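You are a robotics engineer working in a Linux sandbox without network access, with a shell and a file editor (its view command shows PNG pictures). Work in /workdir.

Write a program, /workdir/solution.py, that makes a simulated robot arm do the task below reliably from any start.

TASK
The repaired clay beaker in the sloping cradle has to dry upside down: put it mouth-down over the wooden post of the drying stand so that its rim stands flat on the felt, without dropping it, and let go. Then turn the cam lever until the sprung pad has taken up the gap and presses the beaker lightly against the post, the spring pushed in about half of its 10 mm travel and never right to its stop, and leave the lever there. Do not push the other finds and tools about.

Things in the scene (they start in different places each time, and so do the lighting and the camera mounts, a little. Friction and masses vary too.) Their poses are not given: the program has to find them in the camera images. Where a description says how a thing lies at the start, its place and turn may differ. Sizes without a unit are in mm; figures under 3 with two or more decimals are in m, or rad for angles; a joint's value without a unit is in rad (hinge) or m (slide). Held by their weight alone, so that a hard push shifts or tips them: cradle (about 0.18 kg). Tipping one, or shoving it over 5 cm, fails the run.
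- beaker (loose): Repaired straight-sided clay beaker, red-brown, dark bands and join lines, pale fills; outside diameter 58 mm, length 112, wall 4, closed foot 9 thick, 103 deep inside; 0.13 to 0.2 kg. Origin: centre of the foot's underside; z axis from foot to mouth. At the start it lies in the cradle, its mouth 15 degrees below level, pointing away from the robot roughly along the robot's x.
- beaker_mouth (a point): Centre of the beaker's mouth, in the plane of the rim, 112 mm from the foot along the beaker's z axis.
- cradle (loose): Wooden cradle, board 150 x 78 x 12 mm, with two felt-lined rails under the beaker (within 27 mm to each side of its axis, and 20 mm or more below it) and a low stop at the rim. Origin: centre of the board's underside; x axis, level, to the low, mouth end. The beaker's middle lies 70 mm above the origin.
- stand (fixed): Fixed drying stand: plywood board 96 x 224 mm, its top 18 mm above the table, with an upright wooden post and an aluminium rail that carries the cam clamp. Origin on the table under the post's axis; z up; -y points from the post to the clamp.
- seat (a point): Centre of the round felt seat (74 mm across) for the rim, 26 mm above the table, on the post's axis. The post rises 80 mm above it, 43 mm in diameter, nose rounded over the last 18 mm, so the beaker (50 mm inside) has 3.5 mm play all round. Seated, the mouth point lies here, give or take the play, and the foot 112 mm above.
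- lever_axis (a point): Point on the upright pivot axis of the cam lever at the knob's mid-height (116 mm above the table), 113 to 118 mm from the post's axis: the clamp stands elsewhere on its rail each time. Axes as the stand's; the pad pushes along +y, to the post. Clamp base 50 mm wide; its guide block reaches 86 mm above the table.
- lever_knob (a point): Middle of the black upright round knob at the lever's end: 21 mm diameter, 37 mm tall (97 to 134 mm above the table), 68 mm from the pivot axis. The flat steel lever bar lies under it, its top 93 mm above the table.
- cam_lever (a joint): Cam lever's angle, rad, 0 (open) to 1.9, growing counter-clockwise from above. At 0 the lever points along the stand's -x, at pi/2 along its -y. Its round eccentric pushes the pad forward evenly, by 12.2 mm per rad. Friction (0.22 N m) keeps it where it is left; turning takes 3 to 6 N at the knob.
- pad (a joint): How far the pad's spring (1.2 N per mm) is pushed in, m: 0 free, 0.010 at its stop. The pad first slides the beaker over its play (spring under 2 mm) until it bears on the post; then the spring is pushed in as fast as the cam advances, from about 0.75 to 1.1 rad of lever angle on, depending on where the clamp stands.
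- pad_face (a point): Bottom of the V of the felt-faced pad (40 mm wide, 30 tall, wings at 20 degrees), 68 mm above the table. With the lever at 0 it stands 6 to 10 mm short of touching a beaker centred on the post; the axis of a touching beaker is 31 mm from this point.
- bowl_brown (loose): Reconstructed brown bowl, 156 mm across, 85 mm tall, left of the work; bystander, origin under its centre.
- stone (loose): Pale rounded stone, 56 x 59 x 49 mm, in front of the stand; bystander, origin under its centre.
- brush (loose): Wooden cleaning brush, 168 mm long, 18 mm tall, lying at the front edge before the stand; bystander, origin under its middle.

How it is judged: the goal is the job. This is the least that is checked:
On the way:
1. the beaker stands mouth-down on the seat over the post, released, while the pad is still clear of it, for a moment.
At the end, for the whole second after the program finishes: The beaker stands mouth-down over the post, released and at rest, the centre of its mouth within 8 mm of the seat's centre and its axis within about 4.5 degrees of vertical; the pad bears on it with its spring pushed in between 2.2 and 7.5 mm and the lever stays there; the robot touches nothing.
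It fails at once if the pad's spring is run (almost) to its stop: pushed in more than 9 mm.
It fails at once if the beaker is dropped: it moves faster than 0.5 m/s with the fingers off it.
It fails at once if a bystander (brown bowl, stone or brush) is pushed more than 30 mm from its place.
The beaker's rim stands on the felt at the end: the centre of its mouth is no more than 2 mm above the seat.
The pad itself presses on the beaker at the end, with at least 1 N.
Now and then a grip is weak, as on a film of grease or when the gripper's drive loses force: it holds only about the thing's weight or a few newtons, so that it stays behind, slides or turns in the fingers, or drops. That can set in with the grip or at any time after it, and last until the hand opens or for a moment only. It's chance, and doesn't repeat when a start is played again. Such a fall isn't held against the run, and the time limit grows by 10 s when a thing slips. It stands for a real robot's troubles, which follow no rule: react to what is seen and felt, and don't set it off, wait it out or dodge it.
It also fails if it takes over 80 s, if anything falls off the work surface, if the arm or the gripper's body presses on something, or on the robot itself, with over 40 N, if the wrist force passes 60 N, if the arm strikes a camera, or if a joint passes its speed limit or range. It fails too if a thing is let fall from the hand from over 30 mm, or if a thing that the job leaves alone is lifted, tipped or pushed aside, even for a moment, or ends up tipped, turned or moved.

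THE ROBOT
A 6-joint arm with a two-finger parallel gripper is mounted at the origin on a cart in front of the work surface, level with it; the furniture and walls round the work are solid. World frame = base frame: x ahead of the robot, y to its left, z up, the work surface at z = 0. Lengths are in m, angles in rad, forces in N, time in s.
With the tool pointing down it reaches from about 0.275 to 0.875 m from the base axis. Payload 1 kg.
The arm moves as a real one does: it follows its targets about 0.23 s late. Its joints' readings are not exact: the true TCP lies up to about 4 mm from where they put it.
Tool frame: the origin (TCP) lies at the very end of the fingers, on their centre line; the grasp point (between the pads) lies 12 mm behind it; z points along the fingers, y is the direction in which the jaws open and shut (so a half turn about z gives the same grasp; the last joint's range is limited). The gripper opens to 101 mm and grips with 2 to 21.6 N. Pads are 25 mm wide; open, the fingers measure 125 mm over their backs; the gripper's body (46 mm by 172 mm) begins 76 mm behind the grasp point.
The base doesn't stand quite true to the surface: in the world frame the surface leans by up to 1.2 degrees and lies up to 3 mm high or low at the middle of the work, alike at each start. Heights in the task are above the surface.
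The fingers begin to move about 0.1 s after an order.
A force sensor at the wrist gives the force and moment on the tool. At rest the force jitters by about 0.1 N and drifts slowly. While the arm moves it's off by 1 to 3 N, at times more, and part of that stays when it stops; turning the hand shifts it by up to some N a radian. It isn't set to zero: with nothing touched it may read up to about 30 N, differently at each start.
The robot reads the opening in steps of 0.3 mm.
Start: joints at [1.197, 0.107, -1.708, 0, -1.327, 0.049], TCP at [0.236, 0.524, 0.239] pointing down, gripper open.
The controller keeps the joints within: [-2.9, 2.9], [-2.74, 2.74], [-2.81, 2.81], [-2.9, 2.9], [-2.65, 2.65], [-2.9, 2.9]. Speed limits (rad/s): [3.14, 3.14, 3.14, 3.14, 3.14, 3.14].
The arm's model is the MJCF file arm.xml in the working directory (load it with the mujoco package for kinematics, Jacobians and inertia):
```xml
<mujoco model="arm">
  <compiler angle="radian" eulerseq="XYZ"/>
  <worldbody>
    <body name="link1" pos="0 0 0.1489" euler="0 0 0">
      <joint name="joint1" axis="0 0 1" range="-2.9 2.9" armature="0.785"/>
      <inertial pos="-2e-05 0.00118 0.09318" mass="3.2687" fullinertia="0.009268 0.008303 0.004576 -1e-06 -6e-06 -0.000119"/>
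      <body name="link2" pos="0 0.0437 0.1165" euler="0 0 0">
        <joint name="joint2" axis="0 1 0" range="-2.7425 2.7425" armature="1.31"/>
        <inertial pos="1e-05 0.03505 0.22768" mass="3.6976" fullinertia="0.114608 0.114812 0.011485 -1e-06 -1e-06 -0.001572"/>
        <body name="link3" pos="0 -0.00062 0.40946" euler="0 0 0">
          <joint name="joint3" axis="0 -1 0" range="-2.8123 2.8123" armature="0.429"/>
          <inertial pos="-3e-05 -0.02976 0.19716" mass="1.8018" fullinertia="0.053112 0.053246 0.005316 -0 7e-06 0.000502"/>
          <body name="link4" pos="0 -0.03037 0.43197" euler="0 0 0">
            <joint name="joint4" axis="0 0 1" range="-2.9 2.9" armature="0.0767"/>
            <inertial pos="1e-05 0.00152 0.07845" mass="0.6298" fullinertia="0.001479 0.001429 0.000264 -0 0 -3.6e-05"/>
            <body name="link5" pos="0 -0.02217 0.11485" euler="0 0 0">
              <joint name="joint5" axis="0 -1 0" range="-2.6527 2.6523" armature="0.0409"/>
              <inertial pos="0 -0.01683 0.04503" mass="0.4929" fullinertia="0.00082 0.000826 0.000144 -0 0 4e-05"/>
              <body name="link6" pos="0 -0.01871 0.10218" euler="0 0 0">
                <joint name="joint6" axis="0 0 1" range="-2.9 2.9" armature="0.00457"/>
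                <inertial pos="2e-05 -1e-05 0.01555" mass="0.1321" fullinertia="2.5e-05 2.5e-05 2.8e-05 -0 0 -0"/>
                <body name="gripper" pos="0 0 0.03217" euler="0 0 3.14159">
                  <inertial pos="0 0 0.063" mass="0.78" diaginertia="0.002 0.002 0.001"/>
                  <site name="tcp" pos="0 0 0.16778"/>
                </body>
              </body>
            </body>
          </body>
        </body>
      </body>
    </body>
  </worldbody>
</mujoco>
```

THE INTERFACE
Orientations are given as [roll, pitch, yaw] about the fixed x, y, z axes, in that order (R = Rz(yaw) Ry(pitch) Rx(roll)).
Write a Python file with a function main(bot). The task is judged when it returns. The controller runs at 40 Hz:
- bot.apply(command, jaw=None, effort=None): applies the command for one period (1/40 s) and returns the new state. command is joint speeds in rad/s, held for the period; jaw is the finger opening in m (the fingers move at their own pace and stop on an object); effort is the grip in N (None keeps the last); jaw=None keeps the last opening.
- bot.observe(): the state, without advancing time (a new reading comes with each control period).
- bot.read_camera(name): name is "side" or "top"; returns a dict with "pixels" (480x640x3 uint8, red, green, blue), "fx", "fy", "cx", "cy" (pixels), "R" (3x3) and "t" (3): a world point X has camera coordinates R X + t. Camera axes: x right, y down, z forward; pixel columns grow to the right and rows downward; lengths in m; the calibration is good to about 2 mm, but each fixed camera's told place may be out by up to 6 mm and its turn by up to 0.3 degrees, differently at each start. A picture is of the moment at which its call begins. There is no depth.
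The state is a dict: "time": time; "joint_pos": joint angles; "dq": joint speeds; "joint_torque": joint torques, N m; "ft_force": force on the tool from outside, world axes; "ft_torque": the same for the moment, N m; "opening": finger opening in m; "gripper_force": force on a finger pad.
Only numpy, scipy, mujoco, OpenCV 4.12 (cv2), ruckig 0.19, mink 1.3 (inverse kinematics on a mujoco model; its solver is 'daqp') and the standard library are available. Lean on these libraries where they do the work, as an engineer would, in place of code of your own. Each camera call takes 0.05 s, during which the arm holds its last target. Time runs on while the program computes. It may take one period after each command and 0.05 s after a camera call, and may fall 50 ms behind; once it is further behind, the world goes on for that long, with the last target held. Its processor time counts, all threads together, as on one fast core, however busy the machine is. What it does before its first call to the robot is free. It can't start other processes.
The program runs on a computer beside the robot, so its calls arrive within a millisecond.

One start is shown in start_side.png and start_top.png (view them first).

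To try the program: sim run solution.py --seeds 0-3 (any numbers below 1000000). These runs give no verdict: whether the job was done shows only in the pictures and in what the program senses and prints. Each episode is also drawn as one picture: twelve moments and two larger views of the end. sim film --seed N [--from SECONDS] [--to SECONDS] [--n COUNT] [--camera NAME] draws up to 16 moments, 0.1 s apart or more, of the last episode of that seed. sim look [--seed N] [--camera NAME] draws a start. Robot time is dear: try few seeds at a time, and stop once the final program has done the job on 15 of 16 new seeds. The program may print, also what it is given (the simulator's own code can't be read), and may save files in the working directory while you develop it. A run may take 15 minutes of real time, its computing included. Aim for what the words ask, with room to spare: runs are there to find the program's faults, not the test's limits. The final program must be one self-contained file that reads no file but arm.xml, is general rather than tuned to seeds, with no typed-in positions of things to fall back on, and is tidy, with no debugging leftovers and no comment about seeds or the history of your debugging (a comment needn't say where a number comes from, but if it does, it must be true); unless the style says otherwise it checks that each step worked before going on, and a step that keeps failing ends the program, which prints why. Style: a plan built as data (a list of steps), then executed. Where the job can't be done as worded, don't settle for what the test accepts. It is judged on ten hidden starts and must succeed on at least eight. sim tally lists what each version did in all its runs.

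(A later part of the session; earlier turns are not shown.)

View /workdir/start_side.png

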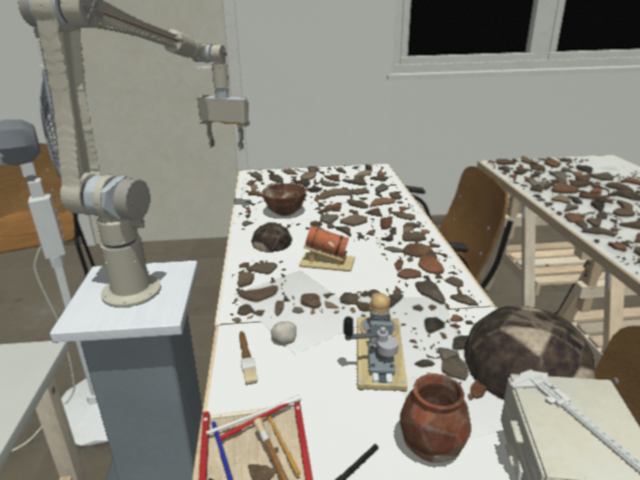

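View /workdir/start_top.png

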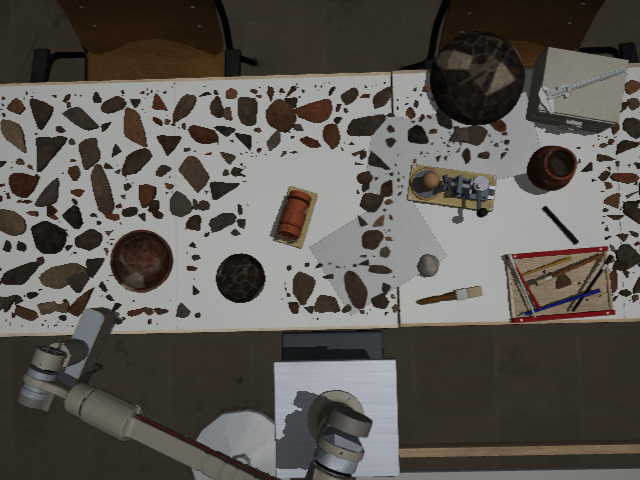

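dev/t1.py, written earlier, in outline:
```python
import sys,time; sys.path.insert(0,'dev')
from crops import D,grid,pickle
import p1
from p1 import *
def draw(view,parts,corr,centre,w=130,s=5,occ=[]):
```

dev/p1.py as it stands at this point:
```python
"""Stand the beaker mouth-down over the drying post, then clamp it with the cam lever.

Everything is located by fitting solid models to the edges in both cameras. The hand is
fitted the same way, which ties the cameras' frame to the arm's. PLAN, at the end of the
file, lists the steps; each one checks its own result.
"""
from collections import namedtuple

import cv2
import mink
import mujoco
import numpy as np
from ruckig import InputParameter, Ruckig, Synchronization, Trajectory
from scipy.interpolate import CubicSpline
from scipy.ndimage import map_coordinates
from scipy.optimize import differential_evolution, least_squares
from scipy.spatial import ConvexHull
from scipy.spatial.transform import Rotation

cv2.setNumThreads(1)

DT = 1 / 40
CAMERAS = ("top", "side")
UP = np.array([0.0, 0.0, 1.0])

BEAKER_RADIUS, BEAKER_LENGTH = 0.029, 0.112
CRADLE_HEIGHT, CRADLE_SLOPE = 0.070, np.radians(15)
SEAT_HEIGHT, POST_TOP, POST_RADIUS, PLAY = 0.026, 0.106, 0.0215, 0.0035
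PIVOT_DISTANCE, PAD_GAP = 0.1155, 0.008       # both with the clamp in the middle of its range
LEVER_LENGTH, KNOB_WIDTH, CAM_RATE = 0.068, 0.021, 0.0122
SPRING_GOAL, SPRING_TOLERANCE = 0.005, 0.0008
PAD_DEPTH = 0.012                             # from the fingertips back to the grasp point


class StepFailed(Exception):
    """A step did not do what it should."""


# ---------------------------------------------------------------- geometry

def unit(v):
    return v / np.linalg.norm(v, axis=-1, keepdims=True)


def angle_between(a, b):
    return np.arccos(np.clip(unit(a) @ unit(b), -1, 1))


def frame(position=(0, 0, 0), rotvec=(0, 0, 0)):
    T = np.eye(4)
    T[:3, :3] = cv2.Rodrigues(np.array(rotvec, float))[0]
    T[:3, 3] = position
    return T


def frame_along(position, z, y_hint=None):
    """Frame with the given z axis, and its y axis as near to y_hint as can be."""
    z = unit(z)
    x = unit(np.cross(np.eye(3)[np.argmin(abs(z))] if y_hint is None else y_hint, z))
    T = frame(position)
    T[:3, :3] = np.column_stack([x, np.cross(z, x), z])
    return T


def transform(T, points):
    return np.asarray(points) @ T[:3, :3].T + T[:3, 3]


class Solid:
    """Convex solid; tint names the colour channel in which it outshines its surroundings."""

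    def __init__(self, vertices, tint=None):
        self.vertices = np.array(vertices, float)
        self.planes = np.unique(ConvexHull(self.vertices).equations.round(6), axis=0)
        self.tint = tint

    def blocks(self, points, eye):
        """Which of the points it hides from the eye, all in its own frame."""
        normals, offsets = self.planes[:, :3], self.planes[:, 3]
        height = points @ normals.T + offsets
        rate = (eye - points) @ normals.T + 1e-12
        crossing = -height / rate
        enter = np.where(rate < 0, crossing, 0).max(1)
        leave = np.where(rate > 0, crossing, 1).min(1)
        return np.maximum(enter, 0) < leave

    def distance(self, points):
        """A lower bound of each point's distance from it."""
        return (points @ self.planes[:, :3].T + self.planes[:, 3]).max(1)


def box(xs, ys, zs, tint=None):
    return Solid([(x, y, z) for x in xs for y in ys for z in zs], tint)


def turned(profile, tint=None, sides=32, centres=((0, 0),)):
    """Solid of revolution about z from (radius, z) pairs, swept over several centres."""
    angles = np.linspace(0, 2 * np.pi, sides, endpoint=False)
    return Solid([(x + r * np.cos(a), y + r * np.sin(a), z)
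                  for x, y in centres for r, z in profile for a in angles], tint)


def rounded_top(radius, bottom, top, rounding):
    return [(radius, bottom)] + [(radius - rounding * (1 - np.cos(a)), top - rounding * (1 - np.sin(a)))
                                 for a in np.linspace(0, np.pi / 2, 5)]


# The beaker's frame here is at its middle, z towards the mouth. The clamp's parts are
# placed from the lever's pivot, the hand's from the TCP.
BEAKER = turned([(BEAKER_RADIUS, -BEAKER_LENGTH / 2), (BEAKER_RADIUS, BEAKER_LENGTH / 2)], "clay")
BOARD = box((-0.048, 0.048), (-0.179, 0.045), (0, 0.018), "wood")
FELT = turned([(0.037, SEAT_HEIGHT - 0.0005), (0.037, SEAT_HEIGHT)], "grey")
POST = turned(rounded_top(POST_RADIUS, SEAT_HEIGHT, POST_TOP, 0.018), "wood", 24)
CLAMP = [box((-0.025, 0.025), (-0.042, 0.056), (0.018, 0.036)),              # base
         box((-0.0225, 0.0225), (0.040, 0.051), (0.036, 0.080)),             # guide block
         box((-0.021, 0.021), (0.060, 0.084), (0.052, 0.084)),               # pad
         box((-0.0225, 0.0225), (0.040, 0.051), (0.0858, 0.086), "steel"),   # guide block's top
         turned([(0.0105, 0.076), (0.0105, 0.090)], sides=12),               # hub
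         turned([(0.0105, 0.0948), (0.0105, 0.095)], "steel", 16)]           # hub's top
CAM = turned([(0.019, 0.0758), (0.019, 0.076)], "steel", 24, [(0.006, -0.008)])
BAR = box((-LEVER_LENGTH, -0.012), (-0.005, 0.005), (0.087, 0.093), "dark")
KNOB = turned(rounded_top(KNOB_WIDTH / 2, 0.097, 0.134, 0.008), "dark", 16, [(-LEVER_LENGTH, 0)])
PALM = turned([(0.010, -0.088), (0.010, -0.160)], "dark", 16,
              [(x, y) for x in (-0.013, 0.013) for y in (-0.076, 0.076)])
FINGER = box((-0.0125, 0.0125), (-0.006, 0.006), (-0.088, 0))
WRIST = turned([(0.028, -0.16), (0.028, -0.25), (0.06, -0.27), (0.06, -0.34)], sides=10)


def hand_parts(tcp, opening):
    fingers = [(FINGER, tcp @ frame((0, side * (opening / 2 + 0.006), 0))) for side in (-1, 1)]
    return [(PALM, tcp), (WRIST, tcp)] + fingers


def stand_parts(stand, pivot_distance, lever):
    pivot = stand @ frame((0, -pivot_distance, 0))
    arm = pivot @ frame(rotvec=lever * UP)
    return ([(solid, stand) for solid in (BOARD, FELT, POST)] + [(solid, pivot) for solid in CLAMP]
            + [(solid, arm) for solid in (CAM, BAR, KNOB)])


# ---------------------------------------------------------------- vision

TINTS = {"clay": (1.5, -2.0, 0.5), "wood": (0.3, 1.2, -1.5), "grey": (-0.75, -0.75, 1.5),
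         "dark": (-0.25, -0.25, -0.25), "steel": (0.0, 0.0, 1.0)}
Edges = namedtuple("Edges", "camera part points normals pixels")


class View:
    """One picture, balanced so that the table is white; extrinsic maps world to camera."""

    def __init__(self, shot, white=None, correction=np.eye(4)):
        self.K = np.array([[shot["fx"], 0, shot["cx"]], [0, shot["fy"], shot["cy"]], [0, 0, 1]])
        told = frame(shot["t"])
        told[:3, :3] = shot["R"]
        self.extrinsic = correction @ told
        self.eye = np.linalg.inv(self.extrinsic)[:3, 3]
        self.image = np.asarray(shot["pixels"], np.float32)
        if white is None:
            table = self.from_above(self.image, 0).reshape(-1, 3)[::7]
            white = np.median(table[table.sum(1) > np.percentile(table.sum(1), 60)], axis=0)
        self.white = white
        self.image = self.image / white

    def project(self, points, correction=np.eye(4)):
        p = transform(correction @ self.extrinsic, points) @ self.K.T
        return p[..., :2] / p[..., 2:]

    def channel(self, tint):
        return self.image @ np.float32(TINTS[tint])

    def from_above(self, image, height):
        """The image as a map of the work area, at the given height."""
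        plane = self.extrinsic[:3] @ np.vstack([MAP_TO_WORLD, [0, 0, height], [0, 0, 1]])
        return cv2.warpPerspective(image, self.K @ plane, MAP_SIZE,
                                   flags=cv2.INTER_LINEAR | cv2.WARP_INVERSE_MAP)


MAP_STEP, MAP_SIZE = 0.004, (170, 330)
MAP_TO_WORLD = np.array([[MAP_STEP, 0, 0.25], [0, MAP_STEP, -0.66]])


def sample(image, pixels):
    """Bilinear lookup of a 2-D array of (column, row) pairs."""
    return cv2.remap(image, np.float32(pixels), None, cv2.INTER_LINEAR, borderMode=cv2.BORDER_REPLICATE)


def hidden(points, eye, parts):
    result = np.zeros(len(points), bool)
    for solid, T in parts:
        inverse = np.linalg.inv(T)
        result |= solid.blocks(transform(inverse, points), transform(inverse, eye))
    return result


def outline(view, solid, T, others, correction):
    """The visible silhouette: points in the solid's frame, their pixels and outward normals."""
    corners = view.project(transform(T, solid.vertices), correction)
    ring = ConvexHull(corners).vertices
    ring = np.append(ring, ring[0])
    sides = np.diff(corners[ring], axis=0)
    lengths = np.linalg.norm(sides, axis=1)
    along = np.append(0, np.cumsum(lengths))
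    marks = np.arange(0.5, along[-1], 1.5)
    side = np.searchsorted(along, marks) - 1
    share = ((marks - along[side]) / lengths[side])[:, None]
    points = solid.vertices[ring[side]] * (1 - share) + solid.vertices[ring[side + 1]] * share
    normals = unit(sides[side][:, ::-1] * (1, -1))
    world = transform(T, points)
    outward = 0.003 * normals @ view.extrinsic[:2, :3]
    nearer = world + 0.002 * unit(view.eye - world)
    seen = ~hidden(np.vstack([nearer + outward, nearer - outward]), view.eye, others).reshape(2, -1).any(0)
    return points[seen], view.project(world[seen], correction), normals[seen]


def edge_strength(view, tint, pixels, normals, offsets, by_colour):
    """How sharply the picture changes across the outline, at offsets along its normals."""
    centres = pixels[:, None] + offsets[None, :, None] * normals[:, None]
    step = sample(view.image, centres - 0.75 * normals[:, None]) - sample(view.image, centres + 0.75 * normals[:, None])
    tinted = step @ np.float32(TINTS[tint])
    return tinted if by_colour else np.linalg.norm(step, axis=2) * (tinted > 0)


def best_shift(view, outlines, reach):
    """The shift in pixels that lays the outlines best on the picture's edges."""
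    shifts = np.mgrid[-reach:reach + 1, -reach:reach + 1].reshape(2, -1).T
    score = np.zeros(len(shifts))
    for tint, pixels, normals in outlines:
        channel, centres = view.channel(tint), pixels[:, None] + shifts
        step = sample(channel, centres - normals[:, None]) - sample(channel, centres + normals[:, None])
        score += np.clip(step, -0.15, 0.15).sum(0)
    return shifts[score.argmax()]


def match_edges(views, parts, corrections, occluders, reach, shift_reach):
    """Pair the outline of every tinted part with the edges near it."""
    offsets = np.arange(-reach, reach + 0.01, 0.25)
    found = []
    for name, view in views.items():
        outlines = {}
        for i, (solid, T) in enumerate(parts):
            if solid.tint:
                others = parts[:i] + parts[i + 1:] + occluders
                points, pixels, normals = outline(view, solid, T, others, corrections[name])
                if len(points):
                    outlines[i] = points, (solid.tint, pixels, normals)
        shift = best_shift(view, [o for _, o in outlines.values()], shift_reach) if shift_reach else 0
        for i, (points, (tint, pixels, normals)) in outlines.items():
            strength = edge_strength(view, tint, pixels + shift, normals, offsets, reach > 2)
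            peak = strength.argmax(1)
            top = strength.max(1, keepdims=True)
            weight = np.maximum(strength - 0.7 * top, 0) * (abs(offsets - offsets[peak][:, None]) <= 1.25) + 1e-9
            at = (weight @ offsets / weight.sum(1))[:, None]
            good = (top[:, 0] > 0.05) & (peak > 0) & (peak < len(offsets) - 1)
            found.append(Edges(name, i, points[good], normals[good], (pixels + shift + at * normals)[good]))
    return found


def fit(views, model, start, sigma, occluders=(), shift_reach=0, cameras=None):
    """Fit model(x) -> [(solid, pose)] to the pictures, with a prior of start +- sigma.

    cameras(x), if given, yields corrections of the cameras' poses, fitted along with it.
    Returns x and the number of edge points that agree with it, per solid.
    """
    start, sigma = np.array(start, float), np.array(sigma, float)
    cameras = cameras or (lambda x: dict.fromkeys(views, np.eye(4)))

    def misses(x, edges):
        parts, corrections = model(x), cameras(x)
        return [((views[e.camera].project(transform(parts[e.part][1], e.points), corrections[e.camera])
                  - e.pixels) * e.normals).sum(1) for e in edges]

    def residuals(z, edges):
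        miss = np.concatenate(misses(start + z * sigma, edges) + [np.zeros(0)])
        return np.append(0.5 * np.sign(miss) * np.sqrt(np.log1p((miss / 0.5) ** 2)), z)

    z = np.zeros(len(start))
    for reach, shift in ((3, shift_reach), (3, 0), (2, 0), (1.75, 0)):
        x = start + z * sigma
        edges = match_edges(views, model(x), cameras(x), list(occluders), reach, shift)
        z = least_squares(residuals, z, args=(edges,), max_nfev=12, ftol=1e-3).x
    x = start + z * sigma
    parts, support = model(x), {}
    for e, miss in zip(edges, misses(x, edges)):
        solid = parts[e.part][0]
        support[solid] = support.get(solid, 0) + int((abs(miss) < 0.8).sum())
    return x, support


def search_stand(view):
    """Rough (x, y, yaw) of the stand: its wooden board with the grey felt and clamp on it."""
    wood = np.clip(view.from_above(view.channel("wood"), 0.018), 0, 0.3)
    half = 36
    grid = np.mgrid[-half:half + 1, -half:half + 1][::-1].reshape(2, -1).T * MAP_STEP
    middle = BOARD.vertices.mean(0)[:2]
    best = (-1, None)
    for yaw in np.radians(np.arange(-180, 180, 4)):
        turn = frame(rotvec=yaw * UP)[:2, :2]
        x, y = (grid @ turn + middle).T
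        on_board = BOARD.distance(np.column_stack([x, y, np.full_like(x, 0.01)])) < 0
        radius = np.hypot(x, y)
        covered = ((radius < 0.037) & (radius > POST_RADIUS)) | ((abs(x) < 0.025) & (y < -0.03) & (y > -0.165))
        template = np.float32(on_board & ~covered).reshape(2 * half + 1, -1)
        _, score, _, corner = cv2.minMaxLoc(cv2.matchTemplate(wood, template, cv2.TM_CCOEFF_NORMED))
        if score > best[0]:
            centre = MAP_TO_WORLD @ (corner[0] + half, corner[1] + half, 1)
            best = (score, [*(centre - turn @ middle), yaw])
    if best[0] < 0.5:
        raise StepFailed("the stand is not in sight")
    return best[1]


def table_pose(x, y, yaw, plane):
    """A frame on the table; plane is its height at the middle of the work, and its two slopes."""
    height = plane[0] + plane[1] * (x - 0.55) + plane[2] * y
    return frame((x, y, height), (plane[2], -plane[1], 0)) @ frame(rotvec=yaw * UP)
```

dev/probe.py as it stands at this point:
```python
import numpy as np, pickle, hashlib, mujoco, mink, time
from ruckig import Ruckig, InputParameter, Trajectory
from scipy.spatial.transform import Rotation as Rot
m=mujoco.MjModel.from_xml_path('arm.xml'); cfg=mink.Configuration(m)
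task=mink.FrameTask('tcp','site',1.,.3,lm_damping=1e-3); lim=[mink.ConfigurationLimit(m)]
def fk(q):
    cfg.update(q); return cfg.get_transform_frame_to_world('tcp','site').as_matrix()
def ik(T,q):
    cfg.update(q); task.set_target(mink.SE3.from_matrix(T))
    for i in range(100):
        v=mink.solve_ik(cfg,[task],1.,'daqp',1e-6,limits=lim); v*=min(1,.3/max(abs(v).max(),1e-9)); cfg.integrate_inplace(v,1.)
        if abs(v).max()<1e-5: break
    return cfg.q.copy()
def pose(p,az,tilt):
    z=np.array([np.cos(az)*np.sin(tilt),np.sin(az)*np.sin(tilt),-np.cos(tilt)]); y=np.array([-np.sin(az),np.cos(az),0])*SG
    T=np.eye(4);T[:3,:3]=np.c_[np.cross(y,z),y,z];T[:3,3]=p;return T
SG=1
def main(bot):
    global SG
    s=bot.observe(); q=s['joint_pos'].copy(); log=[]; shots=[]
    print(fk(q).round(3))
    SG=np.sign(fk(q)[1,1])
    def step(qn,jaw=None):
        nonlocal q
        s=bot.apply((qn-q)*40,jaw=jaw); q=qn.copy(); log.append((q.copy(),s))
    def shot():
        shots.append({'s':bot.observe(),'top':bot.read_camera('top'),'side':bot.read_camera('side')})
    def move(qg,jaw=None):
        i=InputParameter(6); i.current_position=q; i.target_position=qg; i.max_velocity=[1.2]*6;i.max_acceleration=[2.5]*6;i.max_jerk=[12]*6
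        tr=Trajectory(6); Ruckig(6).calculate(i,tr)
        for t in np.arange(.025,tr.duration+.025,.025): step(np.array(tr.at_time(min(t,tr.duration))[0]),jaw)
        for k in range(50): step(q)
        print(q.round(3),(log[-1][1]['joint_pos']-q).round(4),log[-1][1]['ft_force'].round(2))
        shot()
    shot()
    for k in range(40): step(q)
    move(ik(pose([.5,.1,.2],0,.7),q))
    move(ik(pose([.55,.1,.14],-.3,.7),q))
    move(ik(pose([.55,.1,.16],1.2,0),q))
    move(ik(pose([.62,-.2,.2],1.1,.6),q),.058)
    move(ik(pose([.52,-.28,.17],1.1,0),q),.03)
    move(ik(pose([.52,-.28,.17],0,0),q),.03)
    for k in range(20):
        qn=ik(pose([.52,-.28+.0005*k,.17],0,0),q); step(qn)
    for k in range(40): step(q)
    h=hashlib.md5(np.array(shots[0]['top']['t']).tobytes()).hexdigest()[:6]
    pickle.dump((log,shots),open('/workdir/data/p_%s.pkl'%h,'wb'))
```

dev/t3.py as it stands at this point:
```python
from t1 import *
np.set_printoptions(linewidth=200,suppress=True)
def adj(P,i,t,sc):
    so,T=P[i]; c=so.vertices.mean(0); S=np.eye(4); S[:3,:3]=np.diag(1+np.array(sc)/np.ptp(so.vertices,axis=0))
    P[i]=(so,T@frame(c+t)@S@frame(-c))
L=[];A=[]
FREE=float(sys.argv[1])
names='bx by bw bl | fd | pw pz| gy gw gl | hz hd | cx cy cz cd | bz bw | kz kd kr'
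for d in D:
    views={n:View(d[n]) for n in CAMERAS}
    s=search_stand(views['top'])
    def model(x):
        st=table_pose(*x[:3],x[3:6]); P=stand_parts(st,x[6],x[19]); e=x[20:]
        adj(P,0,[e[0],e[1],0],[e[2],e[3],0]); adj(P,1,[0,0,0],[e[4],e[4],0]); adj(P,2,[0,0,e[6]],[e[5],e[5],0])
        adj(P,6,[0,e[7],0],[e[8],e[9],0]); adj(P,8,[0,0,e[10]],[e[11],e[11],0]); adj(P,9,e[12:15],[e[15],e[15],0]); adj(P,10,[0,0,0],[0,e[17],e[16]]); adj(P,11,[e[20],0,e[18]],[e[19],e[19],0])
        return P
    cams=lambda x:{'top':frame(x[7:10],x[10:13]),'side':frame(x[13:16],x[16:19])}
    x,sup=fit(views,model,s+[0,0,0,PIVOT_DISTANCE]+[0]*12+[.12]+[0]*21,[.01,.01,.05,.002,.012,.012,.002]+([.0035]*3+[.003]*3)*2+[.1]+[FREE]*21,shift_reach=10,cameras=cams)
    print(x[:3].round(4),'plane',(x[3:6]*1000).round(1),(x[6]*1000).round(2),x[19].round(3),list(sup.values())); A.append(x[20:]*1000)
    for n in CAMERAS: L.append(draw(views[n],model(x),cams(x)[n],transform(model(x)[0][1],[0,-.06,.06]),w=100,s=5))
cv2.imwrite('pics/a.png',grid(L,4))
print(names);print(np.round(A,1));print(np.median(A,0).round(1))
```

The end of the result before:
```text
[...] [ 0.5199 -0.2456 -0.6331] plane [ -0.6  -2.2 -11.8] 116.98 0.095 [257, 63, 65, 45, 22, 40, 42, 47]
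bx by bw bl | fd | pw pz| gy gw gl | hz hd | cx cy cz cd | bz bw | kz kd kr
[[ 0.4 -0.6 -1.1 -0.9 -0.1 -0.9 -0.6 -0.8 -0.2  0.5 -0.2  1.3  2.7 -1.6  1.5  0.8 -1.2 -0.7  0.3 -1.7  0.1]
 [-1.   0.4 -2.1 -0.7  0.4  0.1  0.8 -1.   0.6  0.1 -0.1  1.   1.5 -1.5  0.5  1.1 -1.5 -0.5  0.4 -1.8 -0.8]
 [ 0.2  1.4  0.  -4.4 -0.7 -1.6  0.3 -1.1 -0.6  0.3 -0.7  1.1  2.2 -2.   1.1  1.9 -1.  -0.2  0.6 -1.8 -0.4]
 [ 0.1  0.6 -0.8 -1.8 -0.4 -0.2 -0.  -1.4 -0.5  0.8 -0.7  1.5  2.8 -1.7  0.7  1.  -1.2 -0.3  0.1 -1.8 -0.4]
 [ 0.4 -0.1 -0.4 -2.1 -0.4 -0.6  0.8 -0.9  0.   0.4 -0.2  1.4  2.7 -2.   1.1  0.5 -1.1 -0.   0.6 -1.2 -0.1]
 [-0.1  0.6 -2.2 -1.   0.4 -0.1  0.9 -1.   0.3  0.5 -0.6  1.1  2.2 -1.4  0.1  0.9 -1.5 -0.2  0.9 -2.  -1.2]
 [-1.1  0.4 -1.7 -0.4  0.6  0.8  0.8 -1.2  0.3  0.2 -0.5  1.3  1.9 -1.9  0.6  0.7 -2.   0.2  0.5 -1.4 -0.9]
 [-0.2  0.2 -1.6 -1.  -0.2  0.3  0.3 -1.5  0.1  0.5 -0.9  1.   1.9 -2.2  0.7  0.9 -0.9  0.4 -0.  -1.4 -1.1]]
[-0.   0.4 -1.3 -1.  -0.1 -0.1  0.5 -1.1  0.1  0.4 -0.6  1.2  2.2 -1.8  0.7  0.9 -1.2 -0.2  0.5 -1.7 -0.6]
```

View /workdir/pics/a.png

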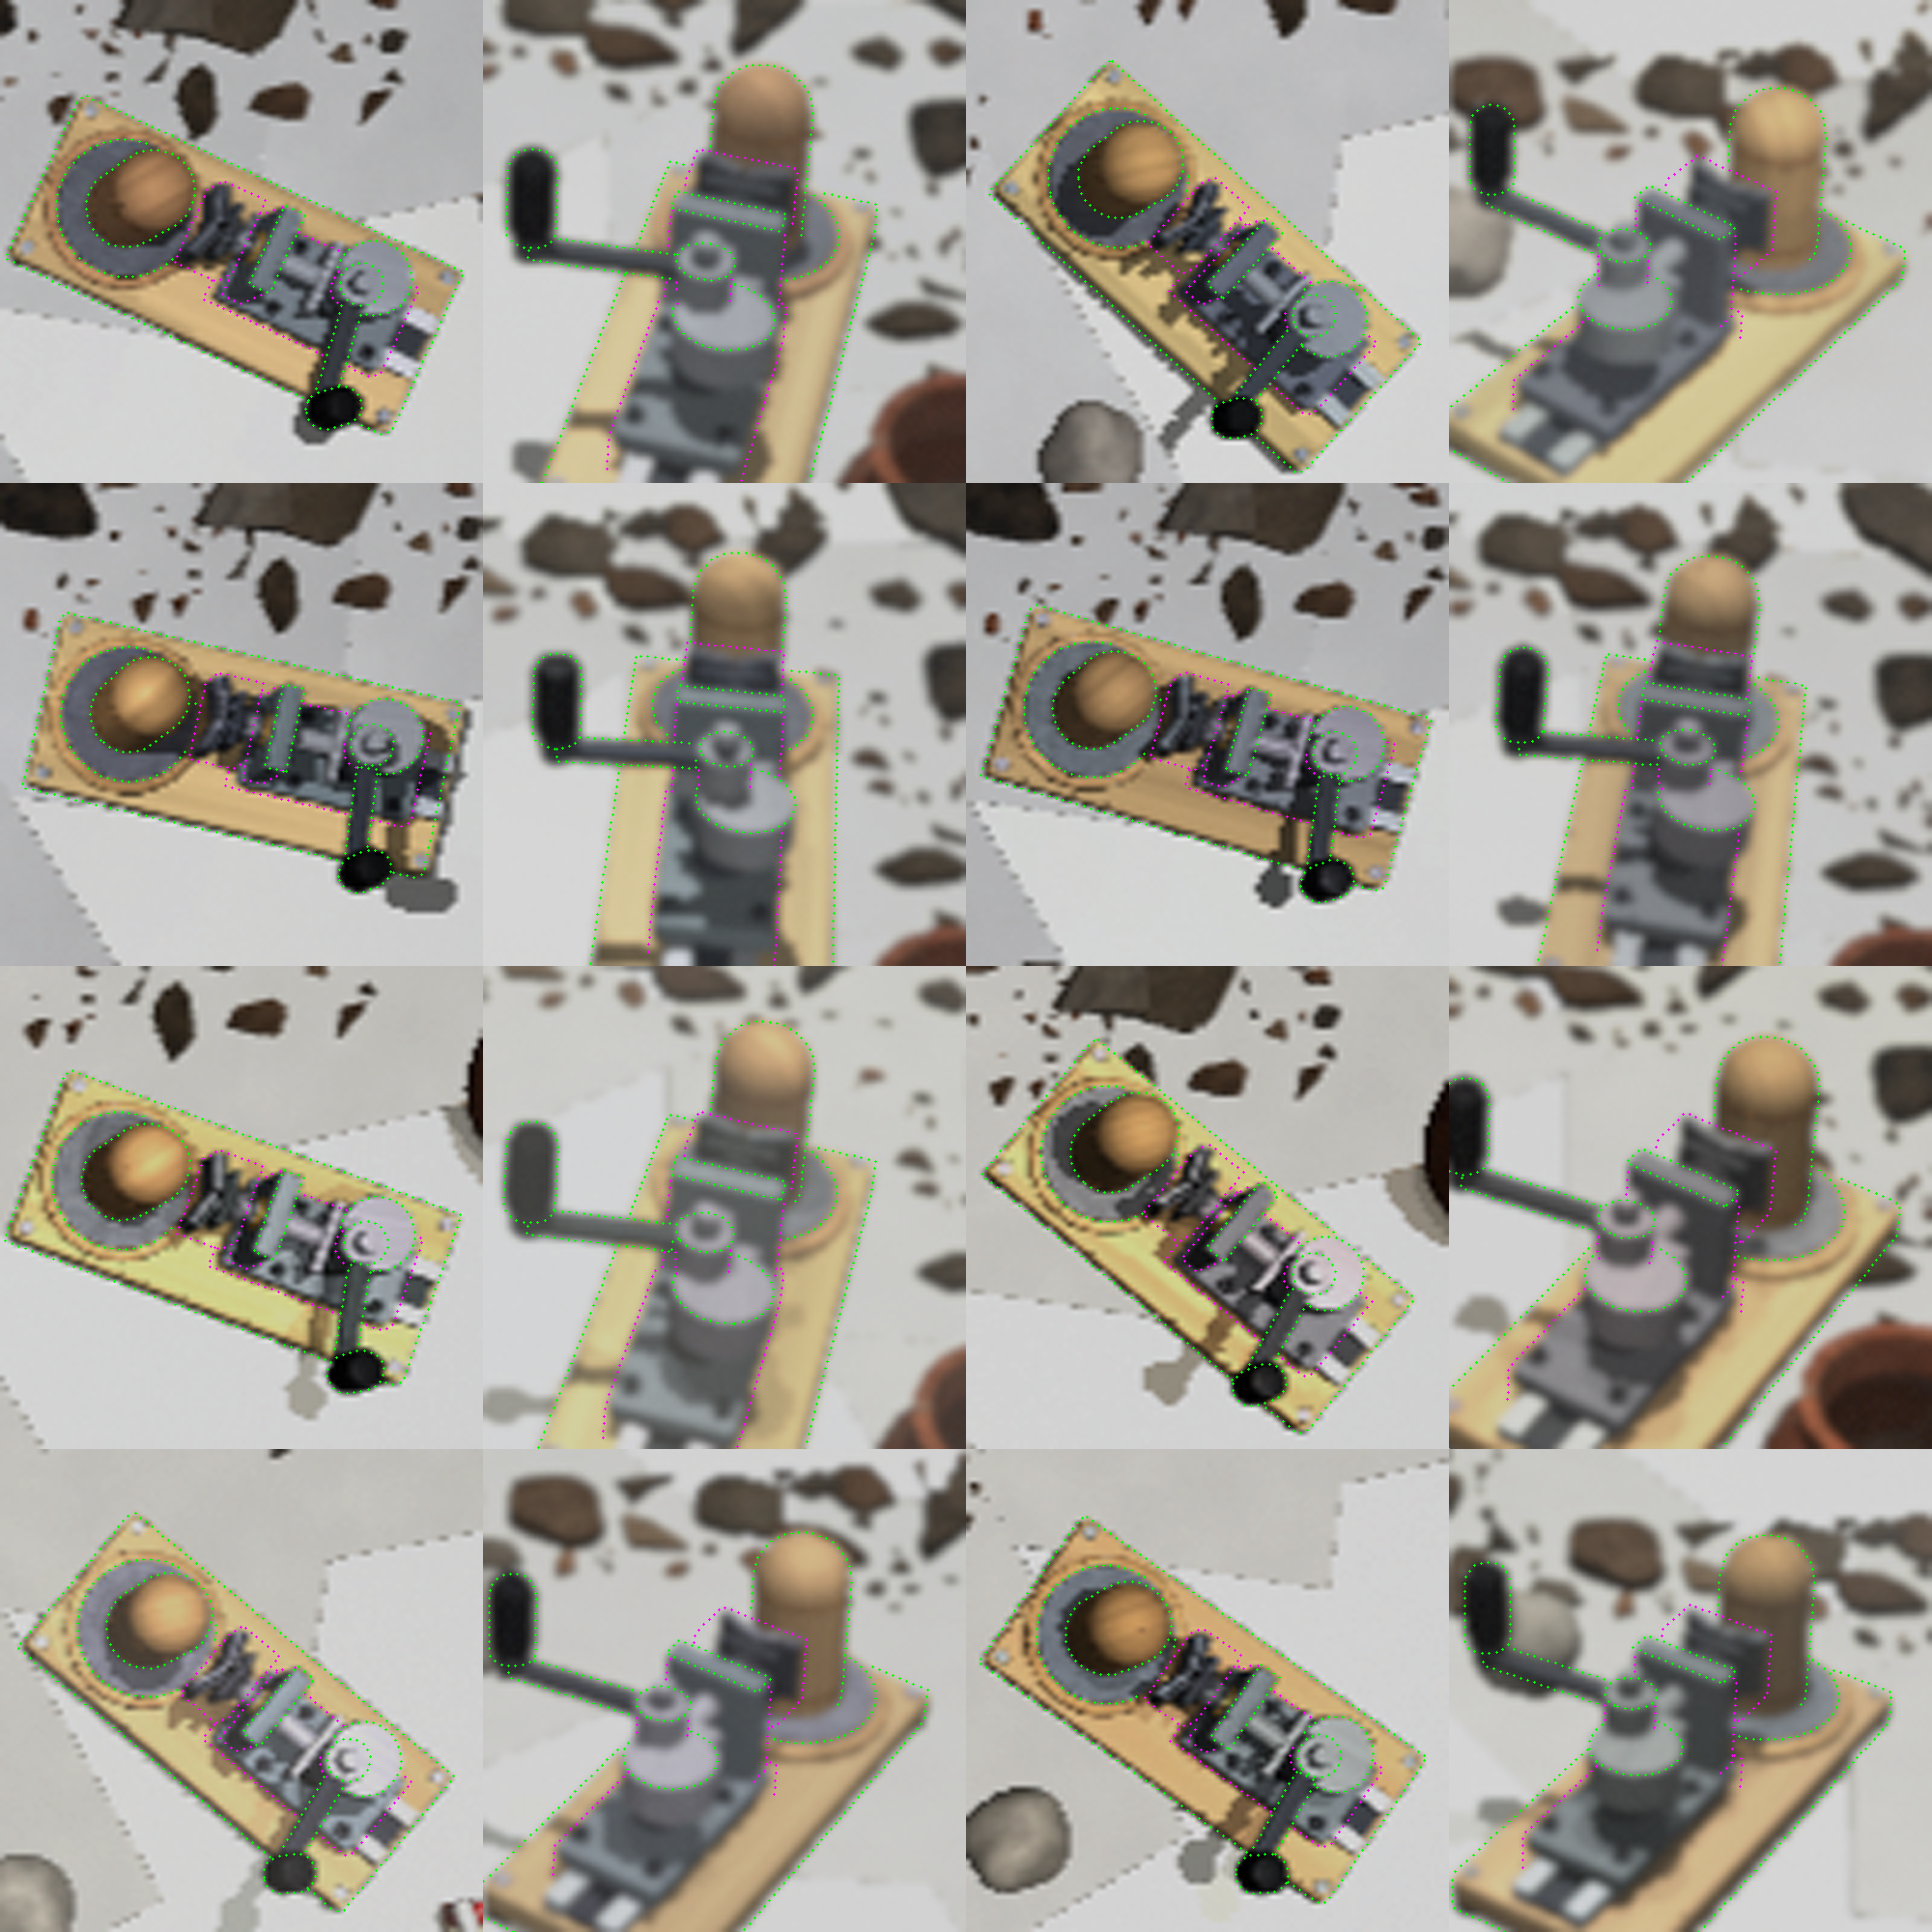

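```bash
cd /workdir; python - <<'E'
s=open('dev/p1.py').read()
s=s.replace('(0.040, 0.051)','(0.039, 0.050)').replace('turned([(0.019, 0.0758), (0.019, 0.076)], "steel", 24, [(0.006, -0.008)])','turned([(0.019, 0.0768), (0.019, 0.077)], "steel", 24, [(0.0085, -0.010)])').replace('(0.087, 0.093)','(0.088, 0.093)')
a=s.index('    step = sample(view.image, centres - 0.75'); b=s.index('def best_shift')
s=s[:a]+'''    inside, outside = (sample(view.image, centres + side * normals[:, None]) for side in (-0.75, 0.75))
    tinted = (inside - outside) @ np.float32(TINTS[tint])
    return tinted if by_colour else np.linalg.norm(inside ** GAMMA - outside ** GAMMA, axis=2) * (tinted > 0)


'''+s[b:]
s=s.replace('Edges = named','GAMMA = 2.2\nEdges = named').replace('top[:, 0] > 0.05','top[:, 0] > 0.03')
open('dev/p1.py','w').write(s)
E
OMP_NUM_THREADS=1 python dev/t3.py .002;OMP_NUM_THREADS=1 python dev/t3.py .00001 | head -8
cat > dev/t4.py <<'E'
from t1 import *
from probe import fk
np.set_printoptions(linewidth=200,suppress=True)
def adj(P,i,t,sc):
    so,T=P[i]; c=so.vertices.mean(0); S=np.eye(4); S[:3,:3]=np.diag(1+np.array(sc)/np.ptp(so.vertices,axis=0))
    P[i]=(so,T@frame(c+t)@S@frame(-c))
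L=[];FREE=float(sys.argv[1])
for h in ('762ab1','ce4346'):
    log,shots=pickle.load(open('data/p_%s.pkl'%h,'rb')); d=shots[0]
    views={n:View(d[n]) for n in CAMERAS}
    s=search_stand(views['top'])
    model=lambda x:stand_parts(table_pose(*x[:3],x[3:6]),x[6],x[19])
    cams=lambda x:{'top':frame(x[7:10],x[10:13]),'side':frame(x[13:16],x[16:19])}
    x,sup=fit(views,model,s+[0,0,0,PIVOT_DISTANCE]+[0]*12+[.12],[.01,.01,.05,.002,.012,.012,.002]+([.0035]*3+[.003]*3)*2+[.1],shift_reach=10,cameras=cams)
    C=cams(x)
    for d in shots[1:]:
        V={n:View(d[n],views[n].white,C[n]) for n in CAMERAS}
        T=fk(d['s']['joint_pos'])
        def hm(x):
            P=hand_parts(frame(x[:3])@T,d['s']['opening']); adj(P,0,[0,0,0],x[3:6]); return P
        y,sup=fit(V,hm,[0]*6,[.006]*3+[FREE]*3,shift_reach=7)
        print((y*1000).round(1),list(sup.values()))
        if h=='762ab1':
          for n in CAMERAS: L.append(draw(V[n],hm(y),np.eye(4),transform(T,[0,0,-.09]),w=125,s=4))
cv2.imwrite('pics/a.png',grid(L,4))
E
OMP_NUM_THREADS=1 python dev/t4.py .004
```

View /workdir/pics/a.png

```text
[ 0.6156 -0.3151 -0.438 ] plane [ -0.2  -2.3 -11.1] 114.72 0.139 [294, 56, 59, 60, 23, 48, 46, 48]
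[ 0.578  -0.254  -0.7619] plane [-1.2 -0.2 -8.7] 116.3 0.055 [231, 65, 44, 37, 24, 41, 42, 49]
[ 0.614  -0.2687 -0.2567] plane [ 0.3  3.9 -8.8] 115.97 0.086 [240, 68, 43, 61, 25, 46, 49, 51]
[ 0.618  -0.2737 -0.2984] plane [ -0.9  -2.  -21.7] 116.71 0.149 [284, 67, 63, 50, 25, 46, 50, 50]
[ 0.5841 -0.3213 -0.3893] plane [ -0.7  -0.7 -10.9] 116.23 0.184 [302, 62, 58, 59, 26, 45, 53, 52]
[ 0.6312 -0.3333 -0.7132] plane [ -0.6   0.5 -10.2] 115.78 0.173 [261, 60, 67, 49, 28, 42, 50, 47]
[ 0.5614 -0.2791 -0.6771] plane [ -0.    3.3 -13.9] 117.31 0.162 [260, 67, 63, 49, 22, 44, 52, 49]
[ 0.5197 -0.2466 -0.6346] plane [ -0.4   0.3 -12.4] 116.64 0.099 [263, 64, 55, 44, 22, 40, 41, 45]
bx by bw bl | fd | pw pz| gy gw gl | hz hd | cx cy cz cd | bz bw | kz kd kr
[[ 0.4 -0.8 -0.7 -0.4  0.4  0.2 -0.2  0.1 -0.6 -0.7 -0.1  0.7  0.3 -0.3  1.4  0.2  0.4  0.1  1.3  0.1  0.1]
 [-1.1  0.2 -1.8 -0.4  1.1  0.9  0.7 -0.2 -0.  -0.9  0.   0.9 -0.4 -0.3  0.7  0.6 -0.2  0.6  0.7  0.  -0.6]
 [ 0.3 -0.5  0.2 -0.7 -0.2 -0.4  0.2 -0.3 -0.6 -0.9 -0.1  0.6  0.1 -0.4  1.6  1.3  0.3  0.9  1.4  0.1 -0.1]
 [ 0.1  0.2 -0.5 -1.4 -0.1  0.3 -0.4 -0.5 -0.6 -0.4 -0.3  1.   0.6 -0.4  0.5  0.2  0.5  0.7  0.9  0.  -0.1]
 [ 0.2 -0.3  0.1 -1.7 -0.   0.4  0.5 -0.2 -0.1 -0.7  0.1  0.9  0.3 -0.5  1.  -0.   0.2  1.   1.2  0.3 -0.1]
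 [-0.2  0.4 -1.8 -0.8  0.6  0.9  0.8 -0.2 -0.3 -0.6 -0.5  0.3 -0.2 -0.   0.2  0.3  0.1  0.7  1.6 -0.1 -0.9]
 [-1.2  0.1 -0.9 -0.1  0.8  1.5  0.  -0.4 -0.2 -1.  -0.2  0.7 -0.3 -0.7  0.7 -0.2 -0.6  1.5  1.4  0.3 -0.6]
 [-0.   0.1 -0.9 -0.5  0.1  1.1  0.1 -0.7 -0.2 -0.8 -0.7  0.3  0.  -0.9  1.   0.2  0.3  1.3  0.2  0.5 -0.5]]
[ 0.   0.1 -0.8 -0.6  0.2  0.6  0.2 -0.3 -0.2 -0.8 -0.2  0.7  0.1 -0.4  0.8  0.2  0.2  0.8  1.3  0.1 -0.3]
[ 0.6155 -0.3153 -0.4371] plane [ -0.3  -1.3 -12.6] 114.14 0.142 [295, 58, 57, 59, 21, 46, 47, 45]
[ 0.5781 -0.2524 -0.765 ] plane [-1.1 -6.5  0.2] 116.64 0.065 [221, 54, 37, 35, 22, 38, 41, 48]
[ 0.6137 -0.2697 -0.2563] plane [  0.4   3.6 -15.3] 115.86 0.083 [241, 67, 43, 60, 25, 43, 47, 49]
[ 0.6185 -0.2724 -0.2977] plane [ -1.6  -1.2 -21.7] 117.31 0.147 [283, 67, 63, 51, 23, 43, 44, 49]
[ 0.5843 -0.3216 -0.3884] plane [ -1.3  -0.6 -14.6] 116.7 0.184 [301, 62, 55, 57, 24, 45, 51, 50]
[ 0.6318 -0.3325 -0.7146] plane [-1.2  1.8 -9.2] 116.46 0.178 [249, 61, 64, 49, 24, 44, 44, 41]
[ 0.5611 -0.2804 -0.678 ] plane [  0.1  -3.4 -14.1] 118.21 0.166 [224, 68, 60, 49, 23, 45, 43, 48]
[ 0.52   -0.2464 -0.6354] plane [ -0.7   0.4 -11.8] 117.44 0.094 [257, 63, 51, 45, 21, 39, 36, 47]
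[-3.8  1.8  7.5 -0.4 -2.  -0.4] [94]
[-3.5  3.3 -2.2  0.1 -0.2 -0.6] [90]
[ 1.1  3.5 -6.  -0.1 -1.3 -0.2] [81]
[ 1.7  3.   5.2  8.3 -1.7  6.2] [120]
[  1.6   1.9 -16.7   0.6  -4.    5.6] [102]
[ 3.2 -1.8 -2.   0.1  0.7  1.6] [47]
[-5.3  8.1 -7.5  2.  -0.5 -2.3] [95]
[-2.6  8.4  1.8  2.8 -1.9  6.4] [90]
[-0.2 -4.3 -2.5  0.2 -1.8 -2.9] [74]
[ 1.6  3.4  4.1 -0.4  5.8 -0.5] [108]
[  1.1   3.9 -12.1  -0.2  -2.7  -3. ] [93]
[ 1.1  7.7  4.6 -2.1 -0.4  0.8] [78]
```

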